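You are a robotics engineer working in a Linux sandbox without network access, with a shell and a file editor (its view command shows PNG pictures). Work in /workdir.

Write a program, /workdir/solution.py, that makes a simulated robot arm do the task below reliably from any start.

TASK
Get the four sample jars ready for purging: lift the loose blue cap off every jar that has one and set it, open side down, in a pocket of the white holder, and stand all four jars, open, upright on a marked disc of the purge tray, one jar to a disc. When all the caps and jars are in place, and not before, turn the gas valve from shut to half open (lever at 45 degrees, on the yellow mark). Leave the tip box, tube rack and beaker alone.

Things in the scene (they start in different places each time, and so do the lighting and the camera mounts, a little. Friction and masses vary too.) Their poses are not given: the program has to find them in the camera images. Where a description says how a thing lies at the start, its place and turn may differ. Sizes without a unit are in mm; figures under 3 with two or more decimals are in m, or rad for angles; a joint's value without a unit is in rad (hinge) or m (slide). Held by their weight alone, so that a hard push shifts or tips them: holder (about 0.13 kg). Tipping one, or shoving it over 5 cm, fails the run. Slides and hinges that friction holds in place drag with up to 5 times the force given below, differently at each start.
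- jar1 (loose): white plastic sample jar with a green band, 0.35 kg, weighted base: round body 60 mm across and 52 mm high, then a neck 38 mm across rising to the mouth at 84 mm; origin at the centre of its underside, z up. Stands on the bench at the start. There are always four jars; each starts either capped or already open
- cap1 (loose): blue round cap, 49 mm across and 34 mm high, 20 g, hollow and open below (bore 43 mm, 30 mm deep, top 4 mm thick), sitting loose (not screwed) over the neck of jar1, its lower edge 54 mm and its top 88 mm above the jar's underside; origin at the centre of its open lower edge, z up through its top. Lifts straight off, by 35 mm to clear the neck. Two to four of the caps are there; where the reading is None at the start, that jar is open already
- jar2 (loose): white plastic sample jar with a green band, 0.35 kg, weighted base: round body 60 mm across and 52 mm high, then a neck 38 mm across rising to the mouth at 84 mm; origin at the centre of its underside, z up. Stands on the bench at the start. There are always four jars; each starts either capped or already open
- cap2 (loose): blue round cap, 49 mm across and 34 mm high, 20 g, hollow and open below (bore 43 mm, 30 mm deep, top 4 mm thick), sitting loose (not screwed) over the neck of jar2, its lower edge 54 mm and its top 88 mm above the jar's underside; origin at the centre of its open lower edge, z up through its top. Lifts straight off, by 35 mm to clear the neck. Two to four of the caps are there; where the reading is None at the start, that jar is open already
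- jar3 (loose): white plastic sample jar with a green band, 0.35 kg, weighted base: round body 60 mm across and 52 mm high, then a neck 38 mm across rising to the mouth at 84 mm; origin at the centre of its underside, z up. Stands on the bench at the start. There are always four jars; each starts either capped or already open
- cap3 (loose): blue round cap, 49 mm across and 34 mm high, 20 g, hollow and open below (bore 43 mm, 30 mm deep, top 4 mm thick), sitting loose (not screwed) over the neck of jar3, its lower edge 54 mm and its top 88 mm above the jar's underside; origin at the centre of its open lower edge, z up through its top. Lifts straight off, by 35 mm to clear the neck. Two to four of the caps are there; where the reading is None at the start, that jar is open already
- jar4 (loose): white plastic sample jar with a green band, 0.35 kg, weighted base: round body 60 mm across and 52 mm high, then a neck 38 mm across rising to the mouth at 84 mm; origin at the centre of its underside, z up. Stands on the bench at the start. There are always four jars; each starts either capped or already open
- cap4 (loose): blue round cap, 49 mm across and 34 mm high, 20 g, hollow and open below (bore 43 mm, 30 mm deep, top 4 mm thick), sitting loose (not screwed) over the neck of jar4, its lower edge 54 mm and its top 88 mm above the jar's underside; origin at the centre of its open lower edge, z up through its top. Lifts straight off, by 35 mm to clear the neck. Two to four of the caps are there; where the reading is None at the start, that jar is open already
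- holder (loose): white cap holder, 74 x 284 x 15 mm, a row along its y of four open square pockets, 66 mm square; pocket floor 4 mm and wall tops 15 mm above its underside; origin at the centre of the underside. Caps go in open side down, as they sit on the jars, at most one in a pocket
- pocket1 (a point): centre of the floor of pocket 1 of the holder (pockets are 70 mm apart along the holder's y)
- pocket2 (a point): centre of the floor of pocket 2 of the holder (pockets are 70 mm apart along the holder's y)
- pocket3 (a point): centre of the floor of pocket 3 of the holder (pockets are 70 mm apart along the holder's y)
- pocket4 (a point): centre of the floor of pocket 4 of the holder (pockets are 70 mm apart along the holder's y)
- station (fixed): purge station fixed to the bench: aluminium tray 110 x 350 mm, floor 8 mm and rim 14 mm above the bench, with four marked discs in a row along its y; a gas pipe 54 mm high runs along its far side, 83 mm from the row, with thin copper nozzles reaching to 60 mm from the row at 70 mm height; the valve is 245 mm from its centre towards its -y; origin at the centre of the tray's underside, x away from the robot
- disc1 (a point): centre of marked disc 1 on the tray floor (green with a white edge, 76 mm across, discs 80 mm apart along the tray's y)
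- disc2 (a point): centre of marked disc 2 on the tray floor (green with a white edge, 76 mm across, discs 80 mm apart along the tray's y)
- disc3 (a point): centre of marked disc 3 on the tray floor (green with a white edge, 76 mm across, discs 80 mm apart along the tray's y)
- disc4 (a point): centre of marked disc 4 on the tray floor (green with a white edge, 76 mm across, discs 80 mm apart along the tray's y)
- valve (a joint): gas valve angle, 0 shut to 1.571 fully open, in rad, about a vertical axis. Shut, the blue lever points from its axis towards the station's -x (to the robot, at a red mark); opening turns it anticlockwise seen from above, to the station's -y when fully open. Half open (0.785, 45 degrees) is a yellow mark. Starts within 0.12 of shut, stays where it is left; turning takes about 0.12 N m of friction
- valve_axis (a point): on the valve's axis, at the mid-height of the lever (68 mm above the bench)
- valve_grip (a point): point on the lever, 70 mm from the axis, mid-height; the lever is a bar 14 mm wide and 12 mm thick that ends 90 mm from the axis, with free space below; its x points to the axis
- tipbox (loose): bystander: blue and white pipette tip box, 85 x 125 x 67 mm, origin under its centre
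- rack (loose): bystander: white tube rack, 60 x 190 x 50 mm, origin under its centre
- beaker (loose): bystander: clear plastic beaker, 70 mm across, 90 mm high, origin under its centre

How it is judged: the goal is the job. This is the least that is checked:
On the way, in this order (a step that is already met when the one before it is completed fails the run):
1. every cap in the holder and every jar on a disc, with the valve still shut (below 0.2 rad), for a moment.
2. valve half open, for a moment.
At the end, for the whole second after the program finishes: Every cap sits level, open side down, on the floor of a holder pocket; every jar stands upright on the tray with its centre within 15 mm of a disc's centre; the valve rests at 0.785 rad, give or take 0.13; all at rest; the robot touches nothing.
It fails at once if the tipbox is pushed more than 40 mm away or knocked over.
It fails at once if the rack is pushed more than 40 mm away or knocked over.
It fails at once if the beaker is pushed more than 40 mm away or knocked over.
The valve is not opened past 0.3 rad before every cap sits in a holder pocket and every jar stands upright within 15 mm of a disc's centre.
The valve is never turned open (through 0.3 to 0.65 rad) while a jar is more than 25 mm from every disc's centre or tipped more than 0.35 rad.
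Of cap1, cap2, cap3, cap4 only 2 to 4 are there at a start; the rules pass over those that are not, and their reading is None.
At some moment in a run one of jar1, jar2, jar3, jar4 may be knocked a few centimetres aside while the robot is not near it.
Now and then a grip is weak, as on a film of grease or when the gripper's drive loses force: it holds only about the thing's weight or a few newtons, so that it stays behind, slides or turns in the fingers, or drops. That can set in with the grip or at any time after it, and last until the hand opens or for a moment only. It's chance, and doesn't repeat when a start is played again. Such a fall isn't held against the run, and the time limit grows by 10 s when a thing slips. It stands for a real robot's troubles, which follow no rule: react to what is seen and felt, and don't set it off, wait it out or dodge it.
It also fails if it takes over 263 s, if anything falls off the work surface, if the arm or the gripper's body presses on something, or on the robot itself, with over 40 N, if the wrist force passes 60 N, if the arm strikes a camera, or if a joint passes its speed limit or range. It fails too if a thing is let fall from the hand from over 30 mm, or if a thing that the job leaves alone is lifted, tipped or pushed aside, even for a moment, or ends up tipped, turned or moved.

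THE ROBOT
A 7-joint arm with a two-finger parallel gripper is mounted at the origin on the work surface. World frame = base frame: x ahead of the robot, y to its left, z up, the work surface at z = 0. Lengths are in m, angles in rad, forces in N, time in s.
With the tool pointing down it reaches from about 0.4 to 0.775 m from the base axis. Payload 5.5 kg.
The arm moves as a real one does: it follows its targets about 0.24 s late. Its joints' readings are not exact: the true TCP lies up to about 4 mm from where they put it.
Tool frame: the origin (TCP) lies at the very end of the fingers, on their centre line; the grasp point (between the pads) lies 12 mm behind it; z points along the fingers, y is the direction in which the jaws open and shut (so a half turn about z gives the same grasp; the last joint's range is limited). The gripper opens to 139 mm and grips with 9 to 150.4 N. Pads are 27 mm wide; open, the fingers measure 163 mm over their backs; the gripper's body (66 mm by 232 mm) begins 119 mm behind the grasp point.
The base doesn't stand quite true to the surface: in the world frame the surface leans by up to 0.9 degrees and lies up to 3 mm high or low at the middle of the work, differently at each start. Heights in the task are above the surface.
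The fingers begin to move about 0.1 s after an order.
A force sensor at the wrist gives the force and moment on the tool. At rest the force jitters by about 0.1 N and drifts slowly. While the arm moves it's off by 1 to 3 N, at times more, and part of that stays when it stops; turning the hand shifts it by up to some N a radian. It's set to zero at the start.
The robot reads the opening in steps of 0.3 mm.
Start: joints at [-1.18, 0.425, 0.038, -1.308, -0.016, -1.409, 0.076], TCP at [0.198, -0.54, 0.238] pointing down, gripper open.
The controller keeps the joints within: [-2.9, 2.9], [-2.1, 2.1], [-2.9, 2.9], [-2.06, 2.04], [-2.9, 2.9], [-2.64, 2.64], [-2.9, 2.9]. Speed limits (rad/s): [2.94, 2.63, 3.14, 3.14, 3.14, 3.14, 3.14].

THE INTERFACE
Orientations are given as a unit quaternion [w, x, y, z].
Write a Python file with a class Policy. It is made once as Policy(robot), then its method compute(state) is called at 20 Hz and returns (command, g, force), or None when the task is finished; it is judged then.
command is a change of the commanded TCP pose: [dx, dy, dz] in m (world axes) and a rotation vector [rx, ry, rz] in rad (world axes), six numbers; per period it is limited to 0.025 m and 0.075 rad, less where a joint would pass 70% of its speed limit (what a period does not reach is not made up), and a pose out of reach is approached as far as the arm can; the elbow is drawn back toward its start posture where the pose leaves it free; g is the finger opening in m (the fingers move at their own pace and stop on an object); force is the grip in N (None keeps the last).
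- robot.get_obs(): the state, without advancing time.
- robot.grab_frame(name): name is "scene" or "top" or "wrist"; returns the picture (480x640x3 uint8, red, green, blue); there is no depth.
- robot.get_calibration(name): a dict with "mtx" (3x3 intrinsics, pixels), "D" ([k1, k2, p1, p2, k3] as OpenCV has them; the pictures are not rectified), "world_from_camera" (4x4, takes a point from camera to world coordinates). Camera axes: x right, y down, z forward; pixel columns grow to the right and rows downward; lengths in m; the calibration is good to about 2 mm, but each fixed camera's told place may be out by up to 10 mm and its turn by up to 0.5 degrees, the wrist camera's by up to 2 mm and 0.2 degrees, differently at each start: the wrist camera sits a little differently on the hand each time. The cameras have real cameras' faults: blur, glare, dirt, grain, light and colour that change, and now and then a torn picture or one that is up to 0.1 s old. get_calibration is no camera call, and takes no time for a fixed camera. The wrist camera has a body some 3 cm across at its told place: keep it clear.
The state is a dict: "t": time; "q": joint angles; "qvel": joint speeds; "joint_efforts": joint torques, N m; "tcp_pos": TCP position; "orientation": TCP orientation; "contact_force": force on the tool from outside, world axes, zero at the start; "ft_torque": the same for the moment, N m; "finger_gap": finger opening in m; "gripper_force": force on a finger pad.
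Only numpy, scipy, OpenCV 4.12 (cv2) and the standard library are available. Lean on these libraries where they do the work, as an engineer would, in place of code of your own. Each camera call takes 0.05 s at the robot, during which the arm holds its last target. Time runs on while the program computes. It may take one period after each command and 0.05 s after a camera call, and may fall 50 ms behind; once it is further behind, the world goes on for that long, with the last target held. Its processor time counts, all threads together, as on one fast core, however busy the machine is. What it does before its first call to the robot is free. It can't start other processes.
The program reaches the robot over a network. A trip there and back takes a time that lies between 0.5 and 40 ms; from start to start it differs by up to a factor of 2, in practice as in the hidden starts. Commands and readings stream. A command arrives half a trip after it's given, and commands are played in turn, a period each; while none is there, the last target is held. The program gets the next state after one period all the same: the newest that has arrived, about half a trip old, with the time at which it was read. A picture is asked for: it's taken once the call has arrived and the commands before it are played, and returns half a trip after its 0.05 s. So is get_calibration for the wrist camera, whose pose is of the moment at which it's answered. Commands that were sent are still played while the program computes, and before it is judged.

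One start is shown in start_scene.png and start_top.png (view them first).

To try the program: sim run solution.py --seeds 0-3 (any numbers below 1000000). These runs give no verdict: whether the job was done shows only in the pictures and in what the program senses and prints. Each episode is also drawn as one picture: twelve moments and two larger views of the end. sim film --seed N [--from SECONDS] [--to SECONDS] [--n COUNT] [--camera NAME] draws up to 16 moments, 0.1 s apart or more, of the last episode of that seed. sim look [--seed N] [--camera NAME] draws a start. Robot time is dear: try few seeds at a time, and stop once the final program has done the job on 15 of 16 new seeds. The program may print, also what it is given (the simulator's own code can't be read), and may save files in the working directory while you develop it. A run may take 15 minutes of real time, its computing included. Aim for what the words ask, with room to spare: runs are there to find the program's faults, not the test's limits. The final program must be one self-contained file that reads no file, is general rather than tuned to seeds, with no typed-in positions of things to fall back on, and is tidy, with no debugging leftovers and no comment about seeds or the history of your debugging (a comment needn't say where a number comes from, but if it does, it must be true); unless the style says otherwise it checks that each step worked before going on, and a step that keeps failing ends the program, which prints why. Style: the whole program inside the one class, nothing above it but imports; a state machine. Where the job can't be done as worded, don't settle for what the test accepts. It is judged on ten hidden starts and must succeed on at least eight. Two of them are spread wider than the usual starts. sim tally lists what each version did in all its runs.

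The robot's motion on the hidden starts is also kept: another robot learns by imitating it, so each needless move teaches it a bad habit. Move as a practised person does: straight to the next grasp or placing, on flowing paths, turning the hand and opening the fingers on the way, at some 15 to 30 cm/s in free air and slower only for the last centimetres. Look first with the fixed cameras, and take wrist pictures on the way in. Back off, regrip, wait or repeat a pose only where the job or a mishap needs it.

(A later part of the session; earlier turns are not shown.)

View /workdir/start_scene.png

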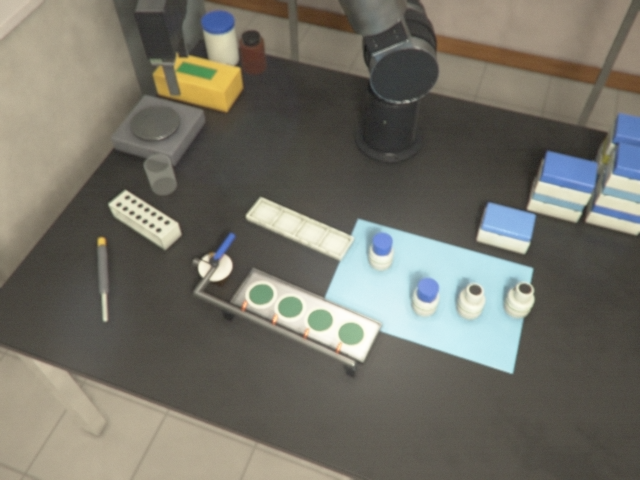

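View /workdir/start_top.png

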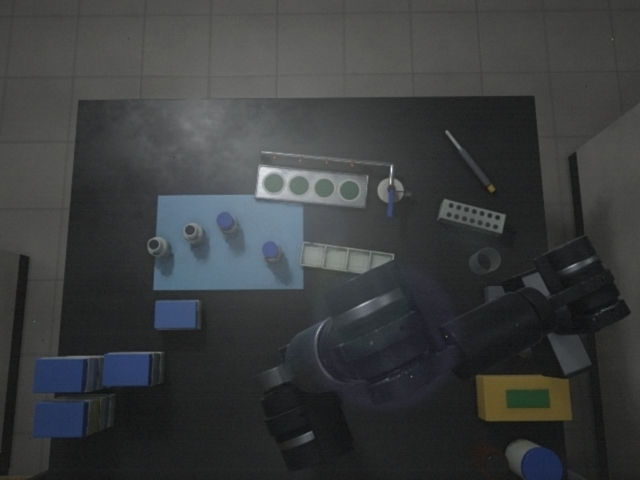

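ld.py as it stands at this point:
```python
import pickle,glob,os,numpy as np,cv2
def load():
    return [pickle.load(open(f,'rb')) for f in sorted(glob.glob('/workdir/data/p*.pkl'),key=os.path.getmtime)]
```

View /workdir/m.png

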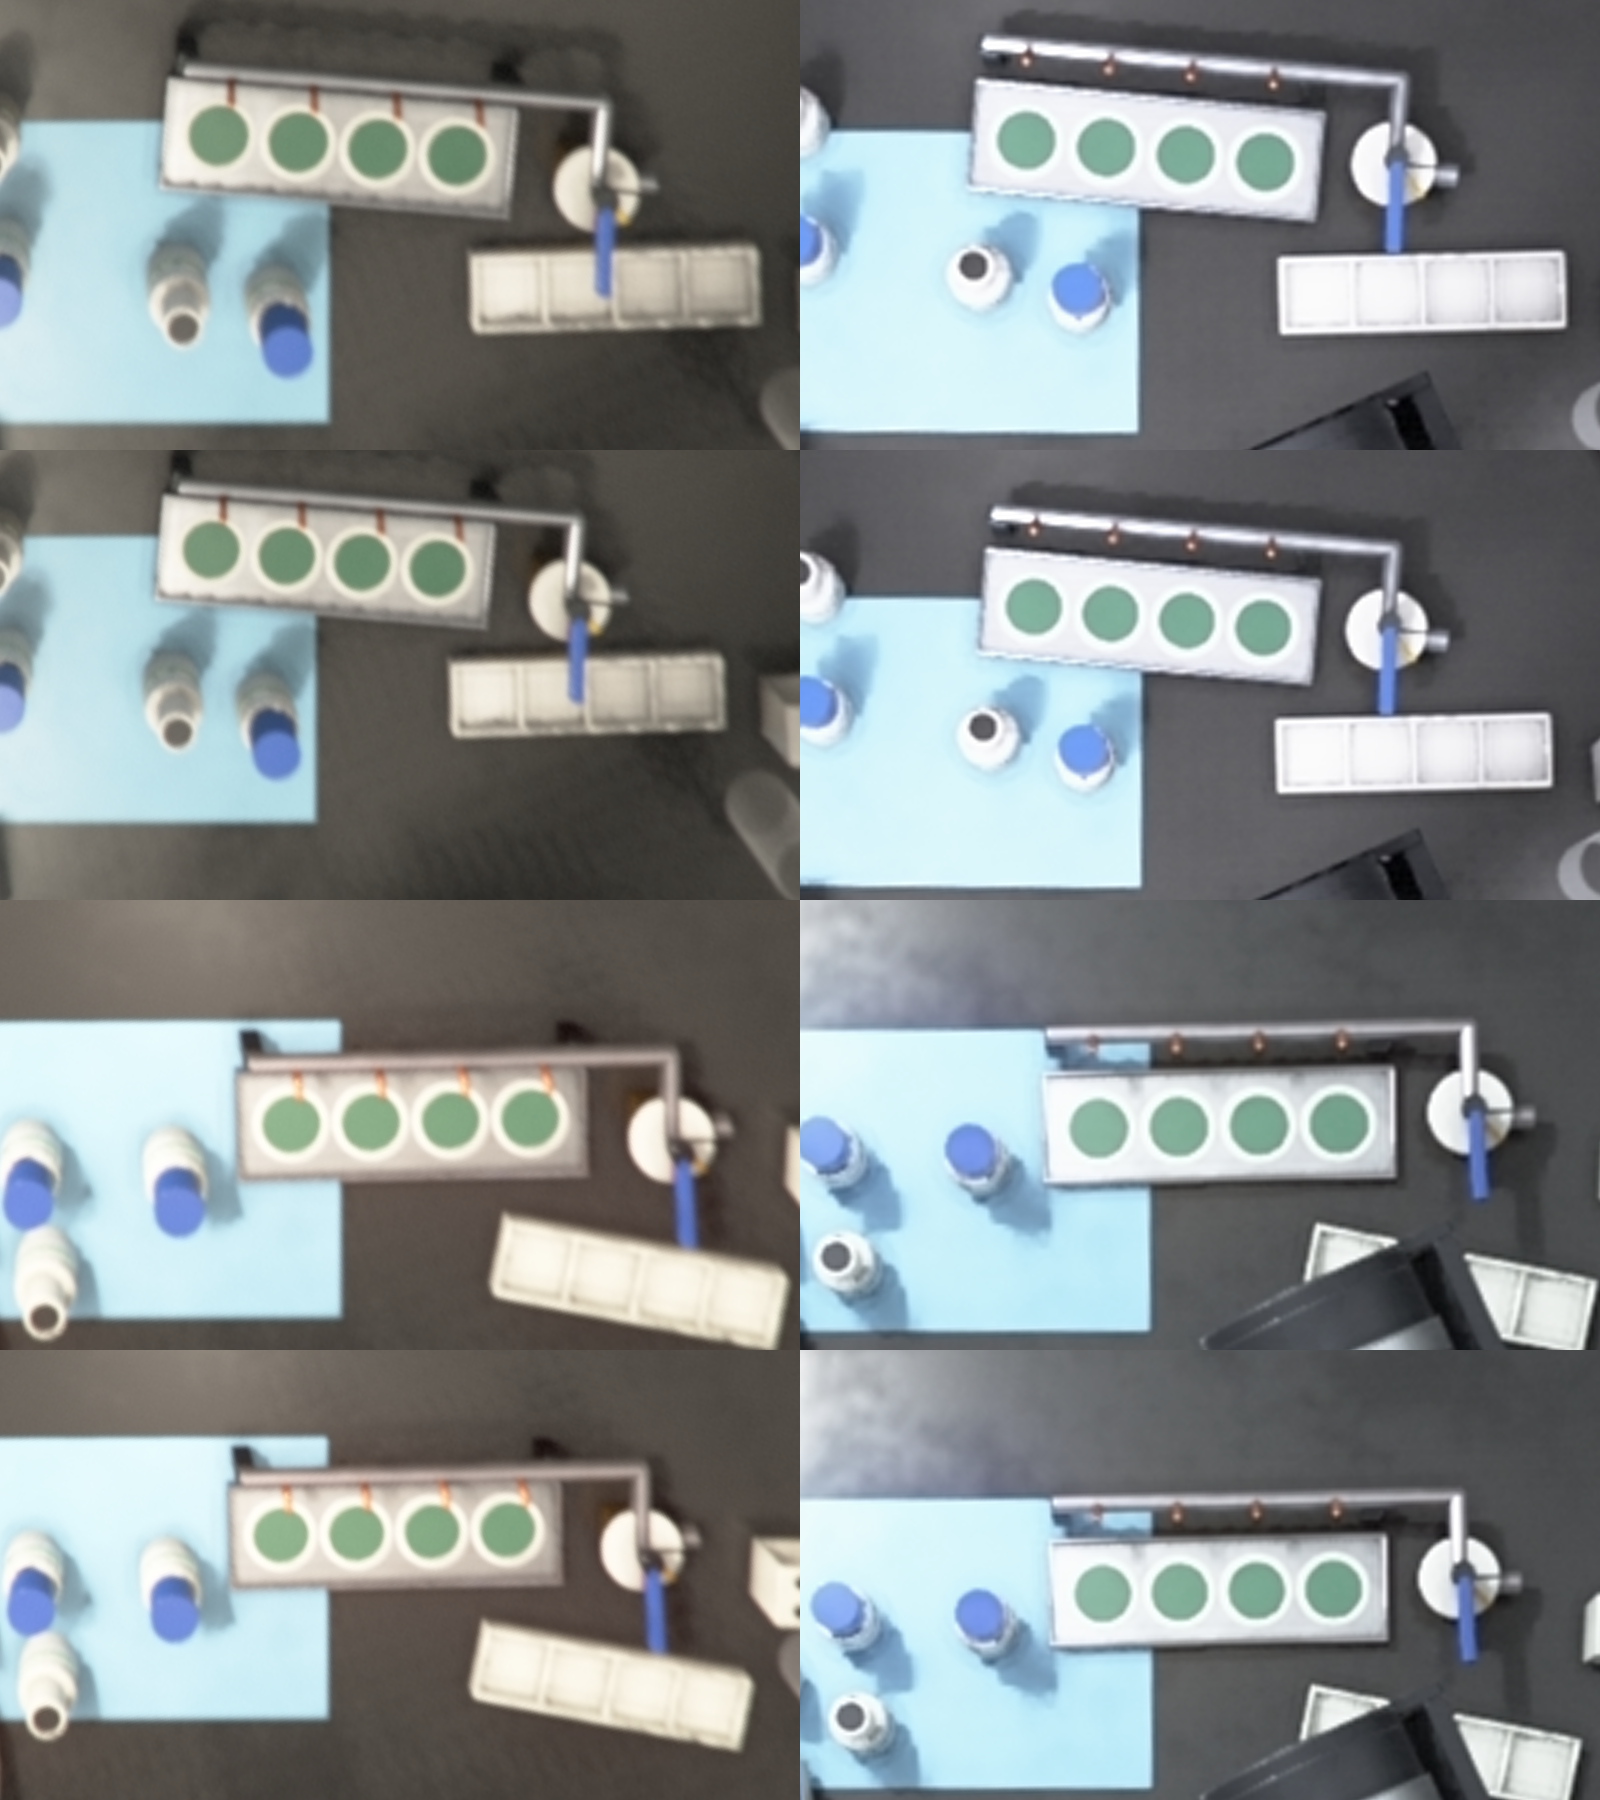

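```bash
cd /workdir; cat > probe2.py <<'E'
import numpy as np, pickle, time, os
class Policy:
    def __init__(s, robot):
        s.r=robot; s.g=None; s.log=[]; s.fr=[]
    def pic(s,n,cal=False):
        t0=s.r.get_obs()['t']; im=s.r.grab_frame(n); o=s.r.get_obs()
        c=s.r.get_calibration(n) if cal else None
        s.fr.append(dict(n=n,im=im,t0=t0,o=o,c=c,t2=s.r.get_obs()['t'],k=len(s.log)))
    def move(s,d,yaw,T,g,every=0):
        n=int(T/.05); u=np.linspace(0,1,n+1); u=np.diff(u*u*(3-2*u))
        for i,x in enumerate(u):
            if every and i%every==every//2: s.pic('wrist')
            yield np.r_[np.array(d)*x,0,0,yaw*x],g,20
    def run(s):
        for n in ('scene','top','wrist'): s.pic(n,True)
        def wait(k,g):
            for i in range(k): yield np.zeros(6),g,20
        yield from s.move([.25,.39,-.03],1.22,2.4,.08,6)
        yield from wait(12,.08)
        s.pic('wrist',True);s.pic('scene');s.pic('top')
        yield from s.move([.04,.45,-.06],.9,2.4,.08,4)
        yield from wait(12,.08)
        s.pic('wrist',True);s.pic('scene');s.pic('top')
        yield from s.move([.06,-.3,-.02],.6,1.6,.05,4)
        yield from wait(12,.05)
        s.pic('wrist',True);s.pic('scene');s.pic('top')
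        yield from s.move([-.25,-.1,0],0,1.6,.0)
        yield from wait(16,.0)
        s.pic('wrist',True);s.pic('scene')
    def compute(s, st):
        if s.g is None: s.g=s.run()
        c=next(s.g,None); s.log.append((st,c))
        if c is None:
            pickle.dump((s.log,s.fr),open(f'/workdir/data/m_{os.getpid()}_{int(time.time()*1000)%100000}.pkl','wb'))
        return c
E
for s in 0 4 23; do sim run probe2.py --seeds $s; done; ls -t data | head -3
```

```text
seed 0: ran (13.94 s)
  peaks (forces smoothed over 0.04 s; joint_speed as a share of its limit): {'wrist_N': 1.19, 'joint_speed': 0.34}
seed 0 drawn, picture: /workdir/pics/film_25_0.png
1 run
seed 4: ran (13.96 s)
  peaks (forces smoothed over 0.04 s; joint_speed as a share of its limit): {'wrist_N': 1.19, 'joint_speed': 0.34}
seed 4 drawn, picture: /workdir/pics/film_26_4.png
1 run
seed 23: ran (13.95 s)
  peaks (forces smoothed over 0.04 s; joint_speed as a share of its limit): {'wrist_N': 1.17, 'joint_speed': 0.34}
seed 23 drawn, picture: /workdir/pics/film_27_23.png
1 run
m_21496_13524.pkl
m_17774_88927.pkl
m_13997_62453.pkl
```

```bash
cd /workdir; cat > a2.py <<'E'
from ld import *
from scipy.spatial.transform import Rotation as R
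np.set_printoptions(precision=4,suppress=True,linewidth=200)
M=[pickle.load(open(f,'rb')) for f in sorted(glob.glob('data/m_*.pkl'),key=os.path.getmtime)]
log,fr=M[0]
p=log[0][0]['tcp_pos'].copy()
for i,(s,c) in enumerate(log[:-1]):
    if i<66 or i>178 and i%2==0: print(i,round(s['t'],3),p,s['tcp_pos']-p,round(s['finger_gap'],4),s['contact_force'].round(1),round(s['gripper_force'],1))
    p+=c[0][:3]
print(log[-1][0]['q'])
for L,F in M:
  print([(round(f['t0'],3),round(f['o']['t'],3),round(f['t2'],3)) for f in F[:13]])
I=[]
for L,F in M:
  W=[f['im'][:320,:,::-1] for f in F if f['n']=='wrist']
  print(len(W))
  I.append(np.vstack([W[k] for k in (6,9,14,18,22,31)]))
cv2.imwrite('m.png',np.hstack(I))
cv2.imwrite('m2.png',np.vstack([np.hstack([f['im'][:,:,::-1] for f in fr if f['n']==n][1:4]) for n in('scene','top')]))
E
python3 a2.py
```

View /workdir/m.png

View /workdir/m2.png

```text
0 0.0 [ 0.1976 -0.5396  0.2379] [0. 0. 0.] 0.1387 [0. 0. 0.] 0.0
1 0.2 [ 0.1979 -0.539   0.2378] [-0.0003 -0.0005  0.    ] 0.1387 [-0.1 -0.  -0.2] 0.0
2 0.25 [ 0.1989 -0.5375  0.2377] [-0.0013 -0.0021  0.0002] 0.1387 [-0.1 -0.1  0. ] 0.0
3 0.3 [ 0.2005 -0.535   0.2375] [-0.0029 -0.0046  0.0003] 0.1325 [-0.  -0.3  0.3] 0.0
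4 0.408 [ 0.2027 -0.5316  0.2373] [-0.0048 -0.0065  0.0001] 0.1045 [-0.5 -0.3 -0.1] 0.0
5 0.458 [ 0.2054 -0.5273  0.2369] [-0.007  -0.0099  0.0003] 0.0907 [-0.4 -0.5  0. ] 0.0
6 0.508 [ 0.2087 -0.5221  0.2365] [-0.0094 -0.0137  0.0007] 0.0838 [-0.8 -0.5 -0.1] 0.0
7 0.558 [ 0.2125 -0.5162  0.2361] [-0.0117 -0.0175  0.001 ] 0.0814 [-1.  -0.4 -0.3] 0.0
8 0.608 [ 0.2168 -0.5095  0.2356] [-0.014  -0.0212  0.0014] 0.0804 [-1.1 -0.6  0.1] 0.0
9 0.658 [ 0.2215 -0.5021  0.235 ] [-0.0162 -0.0248  0.0018] 0.08 [-1.1 -0.5  0.1] 0.0
10 0.758 [ 0.2267 -0.4941  0.2344] [-0.0147 -0.0233  0.0022] 0.08 [-1.4 -0.2  0.2] 0.0
11 0.808 [ 0.2322 -0.4855  0.2337] [-0.0167 -0.0272  0.003 ] 0.08 [-1.2 -0.3  0.1] 0.0
12 0.858 [ 0.2381 -0.4763  0.233 ] [-0.0193 -0.0315  0.0036] 0.08 [-0.8 -1.4  0.4] 0.0
13 0.908 [ 0.2443 -0.4666  0.2323] [-0.0219 -0.0354  0.0037] 0.08 [-1.6 -1.1 -0.3] 0.0
14 0.958 [ 0.2509 -0.4564  0.2315] [-0.0242 -0.0389  0.0037] 0.08 [-2.3 -1.1 -0.2] 0.0
15 1.008 [ 0.2577 -0.4458  0.2307] [-0.0261 -0.0419  0.0037] 0.08 [-1.4 -0.3 -0.4] 0.0
16 1.108 [ 0.2647 -0.4348  0.2298] [-0.022  -0.0362  0.0035] 0.08 [-1.1  1.1 -0.4] 0.0
17 1.158 [ 0.272  -0.4234  0.2289] [-0.024  -0.0397  0.0042] 0.08 [-1.4  0.2  0.2] 0.0
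18 1.208 [ 0.2795 -0.4118  0.228 ] [-0.0264 -0.0437  0.0047] 0.08 [-1.8  0.1 -0. ] 0.0
19 1.258 [ 0.2871 -0.3999  0.2271] [-0.0288 -0.0472  0.0049] 0.08 [-3.1 -0.6  0.1] 0.0
20 1.308 [ 0.2948 -0.3878  0.2262] [-0.0306 -0.05    0.0048] 0.08 [-4.  -0.3 -0.5] 0.0
21 1.358 [ 0.3027 -0.3756  0.2253] [-0.032  -0.0522  0.0049] 0.08 [-3.1  0.6 -0.8] 0.0
22 1.458 [ 0.3106 -0.3632  0.2243] [-0.026  -0.0433  0.0044] 0.08 [-2.4  0.7 -0.8] 0.0
23 1.508 [ 0.3186 -0.3508  0.2234] [-0.0275 -0.0461  0.005 ] 0.08 [-2.4  0.5 -0.2] 0.0
24 1.558 [ 0.3265 -0.3383  0.2224] [-0.0296 -0.0494  0.0054] 0.08 [-4.3 -0.3  0.4] 0.0
25 1.608 [ 0.3345 -0.3259  0.2214] [-0.0315 -0.0521  0.0055] 0.08 [-4.2  0.   0.6] 0.0
26 1.658 [ 0.3424 -0.3136  0.2205] [-0.0328 -0.054   0.0054] 0.08 [-4.1 -1.   0.5] 0.0
27 1.708 [ 0.3503 -0.3013  0.2195] [-0.0336 -0.0552  0.0054] 0.08 [-4.  -0.6 -0.2] 0.0
28 1.808 [ 0.358  -0.2892  0.2186] [-0.0265 -0.0446  0.0047] 0.08 [-4.1  0.9 -0.8] 0.0
29 1.858 [ 0.3656 -0.2774  0.2177] [-0.0276 -0.0463  0.0051] 0.08 [-3.9 -0.9 -0.2] 0.0
30 1.908 [ 0.3731 -0.2657  0.2168] [-0.0291 -0.0485  0.0053] 0.08 [-4.9 -1.4  0.2] 0.0
31 1.958 [ 0.3804 -0.2544  0.2159] [-0.0302 -0.0501  0.0053] 0.08 [-5.  -2.1 -0.1] 0.0
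32 2.008 [ 0.3874 -0.2434  0.2151] [-0.0309 -0.0509  0.0053] 0.08 [-5.3 -1.8  0. ] 0.0
33 2.058 [ 0.3942 -0.2328  0.2143] [-0.0309 -0.051   0.0052] 0.08 [-5.6 -1.4  0. ] 0.0
34 2.158 [ 0.4008 -0.2226  0.2135] [-0.0238 -0.0399  0.0044] 0.08 [-5.7 -0.3 -0.5] 0.0
35 2.208 [ 0.407  -0.2129  0.2127] [-0.0242 -0.0403  0.0045] 0.08 [-6.8 -1.1  0. ] 0.0
36 2.258 [ 0.4129 -0.2037  0.212 ] [-0.0248 -0.041   0.0045] 0.08 [-6.  -1.4  0.5] 0.0
37 2.308 [ 0.4184 -0.195   0.2114] [-0.025  -0.0412  0.0045] 0.08 [-6.7 -1.5  0.6] 0.0
38 2.358 [ 0.4236 -0.187   0.2108] [-0.0247 -0.0406  0.0045] 0.08 [-7.1 -1.9 -0.6] 0.0
39 2.408 [ 0.4283 -0.1796  0.2102] [-0.0239 -0.0393  0.0046] 0.08 [-6.2 -2.2 -0.5] 0.0
40 2.508 [ 0.4326 -0.1729  0.2097] [-0.0174 -0.0293  0.0045] 0.08 [-6.8 -2.  -0.3] 0.0
41 2.558 [ 0.4364 -0.167   0.2092] [-0.017  -0.0281  0.0044] 0.08 [-6.6 -1.9  0.5] 0.0
42 2.608 [ 0.4397 -0.1619  0.2088] [-0.0168 -0.0269  0.004 ] 0.08 [-7.2 -2.5 -0.3] 0.0
43 2.658 [ 0.4424 -0.1576  0.2085] [-0.0163 -0.0254  0.0034] 0.08 [-7.3 -2.6 -0.2] 0.0
44 2.708 [ 0.4446 -0.1541  0.2082] [-0.0149 -0.0233  0.0028] 0.08 [-7.4 -2.4 -0.7] 0.0
45 2.758 [ 0.4462 -0.1516  0.208 ] [-0.0131 -0.0206  0.0024] 0.08 [-6.6 -2.  -0.6] 0.0
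46 2.858 [ 0.4472 -0.1501  0.2079] [-0.0081 -0.013   0.0014] 0.08 [-7.1 -2.9  0. ] 0.0
47 2.908 [ 0.4476 -0.1496  0.2079] [-0.0062 -0.01    0.0011] 0.08 [-7.1 -3.2 -0.2] 0.0
48 2.958 [ 0.4476 -0.1496  0.2079] [-0.0043 -0.007   0.0008] 0.08 [-7.2 -2.5  0. ] 0.0
49 3.008 [ 0.4476 -0.1496  0.2079] [-0.0029 -0.0048  0.0008] 0.08 [-7.6 -3.1 -0. ] 0.0
50 3.058 [ 0.4476 -0.1496  0.2079] [-0.002  -0.0036  0.0007] 0.08 [-7.2 -2.9  0. ] 0.0
51 3.108 [ 0.4476 -0.1496  0.2079] [-0.0014 -0.0029  0.0008] 0.08 [-7.2 -2.8 -0.2] 0.0
52 3.158 [ 0.4476 -0.1496  0.2079] [-0.0011 -0.0026  0.0008] 0.08 [-7.7 -3.4 -0.4] 0.0
53 3.208 [ 0.4476 -0.1496  0.2079] [-0.0008 -0.0023  0.0008] 0.08 [-7.7 -3.6 -0.2] 0.0
54 3.258 [ 0.4476 -0.1496  0.2079] [-0.0006 -0.002   0.0008] 0.08 [-7.5 -3.3  0. ] 0.0
55 3.308 [ 0.4476 -0.1496  0.2079] [-0.0004 -0.0016  0.0008] 0.08 [-7.6 -3.5 -0.2] 0.0
56 3.358 [ 0.4476 -0.1496  0.2079] [-0.0002 -0.0014  0.0007] 0.08 [-7.8 -3.6 -0.2] 0.0
57 3.408 [ 0.4476 -0.1496  0.2079] [-0.0001 -0.0012  0.0007] 0.08 [-7.9 -3.6 -0.1] 0.0
58 3.458 [ 0.4476 -0.1496  0.2079] [ 0.     -0.001   0.0007] 0.08 [-7.8 -3.4  0.1] 0.0
59 3.508 [ 0.4476 -0.1496  0.2079] [ 0.0001 -0.0009  0.0006] 0.08 [-7.7 -3.4 -0.1] 0.0
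60 3.717 [ 0.4476 -0.149   0.2078] [ 0.0003 -0.0011  0.0006] 0.08 [-7.8 -3.3 -0.2] 0.0
61 3.767 [ 0.4478 -0.1472  0.2076] [ 0.0002 -0.0028  0.0009] 0.08 [-7.8 -3.5 -0.1] 0.0
62 3.867 [ 0.448  -0.1443  0.2072] [-0.0002 -0.0052  0.0012] 0.08 [-7.7 -3.7 -0.1] 0.0
63 3.917 [ 0.4484 -0.1403  0.2066] [-0.0006 -0.0086  0.0017] 0.08 [-7.8 -3.7 -0.5] 0.0
64 3.967 [ 0.4488 -0.1354  0.206 ] [-0.0009 -0.0126  0.0023] 0.08 [-8.  -4.  -0.2] 0.0
65 4.017 [ 0.4493 -0.1294  0.2052] [-0.0012 -0.0168  0.0031] 0.08 [-8.  -3.9  0.6] 0.0
180 11.042 [ 0.3992 -0.0589  0.1279] [0.0531 0.0205 0.0014] 0.0003 [ -4.7 -13.3   0.4] 0.0
182 11.142 [ 0.3767 -0.0679  0.1279] [0.0533 0.0204 0.0017] 0.0003 [ -6.1 -13.    0.2] 0.0
184 11.242 [ 0.3555 -0.0764  0.1279] [0.0519 0.0193 0.002 ] 0.0003 [ -5.5 -12.6  -0.1] 0.0
186 11.342 [ 0.3366 -0.0839  0.1279] [0.0487 0.0171 0.0023] 0.0003 [ -5.8 -13.1  -0.1] 0.0
188 11.442 [ 0.3206 -0.0903  0.1279] [0.0438 0.0147 0.0027] 0.0003 [ -5.8 -14.   -0.8] 0.0
190 11.542 [ 0.3083 -0.0953  0.1279] [0.0369 0.0123 0.0025] 0.0003 [ -5.9 -14.   -0.6] 0.0
192 11.642 [ 0.3004 -0.0984  0.1279] [0.0282 0.0099 0.0018] 0.0003 [ -6.2 -13.7   0.9] 0.0
194 11.742 [ 0.2976 -0.0996  0.1279] [0.0181 0.007  0.0016] 0.0003 [ -6.  -14.2   0.1] 0.0
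196 11.842 [ 0.2976 -0.0996  0.1279] [0.0094 0.0041 0.0014] 0.0003 [ -6.5 -13.7   0.1] 0.0
198 11.942 [ 0.2976 -0.0996  0.1279] [0.0047 0.0024 0.0013] 0.0003 [ -5.5 -13.1  -0.1] 0.0
200 12.042 [ 0.2976 -0.0996  0.1279] [0.0025 0.0013 0.0013] 0.0003 [ -5.7 -13.2  -0. ] 0.0
202 12.142 [ 0.2976 -0.0996  0.1279] [0.0014 0.0004 0.0011] 0.0003 [ -5.3 -13.1  -0.1] 0.0
204 12.242 [ 0.2976 -0.0996  0.1279] [ 0.0007 -0.0002  0.0008] 0.0003 [ -5.4 -12.9  -0. ] 0.0
206 12.342 [ 0.2976 -0.0996  0.1279] [ 0.0003 -0.0005  0.0007] 0.0003 [ -5.4 -12.9  -0. ] 0.0
208 12.442 [ 0.2976 -0.0996  0.1279] [ 0.0001 -0.0006  0.0007] 0.0003 [ -5.6 -12.7   0.1] 0.0
[ 0.379   0.1453 -0.6024 -2.0521  0.0997 -0.9717 -1.7742]
[(0.0, 0.05, 0.05), (0.05, 0.1, 0.1), (0.1, 0.15, 0.15), (0.3, 0.358, 0.358), (0.658, 0.708, 0.708), (1.008, 1.058, 1.058), (1.358, 1.408, 1.408), (1.708, 1.758, 1.758), (2.058, 2.108, 2.108), (2.408, 2.458, 2.458), (2.758, 2.808, 2.808), (3.508, 3.558, 3.558), (3.558, 3.617, 3.617)]
[(0.0, 0.05, 0.05), (0.05, 0.1, 0.1), (0.1, 0.15, 0.158), (0.308, 0.358, 0.358), (0.658, 0.708, 0.708), (1.008, 1.058, 1.058), (1.358, 1.408, 1.408), (1.708, 1.758, 1.758), (2.058, 2.108, 2.108), (2.408, 2.467, 2.467), (2.767, 2.817, 2.817), (3.517, 3.567, 3.567), (3.567, 3.617, 3.617)]
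[(0.0, 0.05, 0.05), (0.05, 0.1, 0.1), (0.1, 0.15, 0.158), (0.308, 0.358, 0.358), (0.658, 0.708, 0.708), (1.008, 1.058, 1.058), (1.358, 1.408, 1.408), (1.708, 1.758, 1.758), (2.058, 2.108, 2.108), (2.408, 2.458, 2.458), (2.758, 2.817, 2.817), (3.517, 3.567, 3.567), (3.567, 3.617, 3.617)]
33
33
33
```

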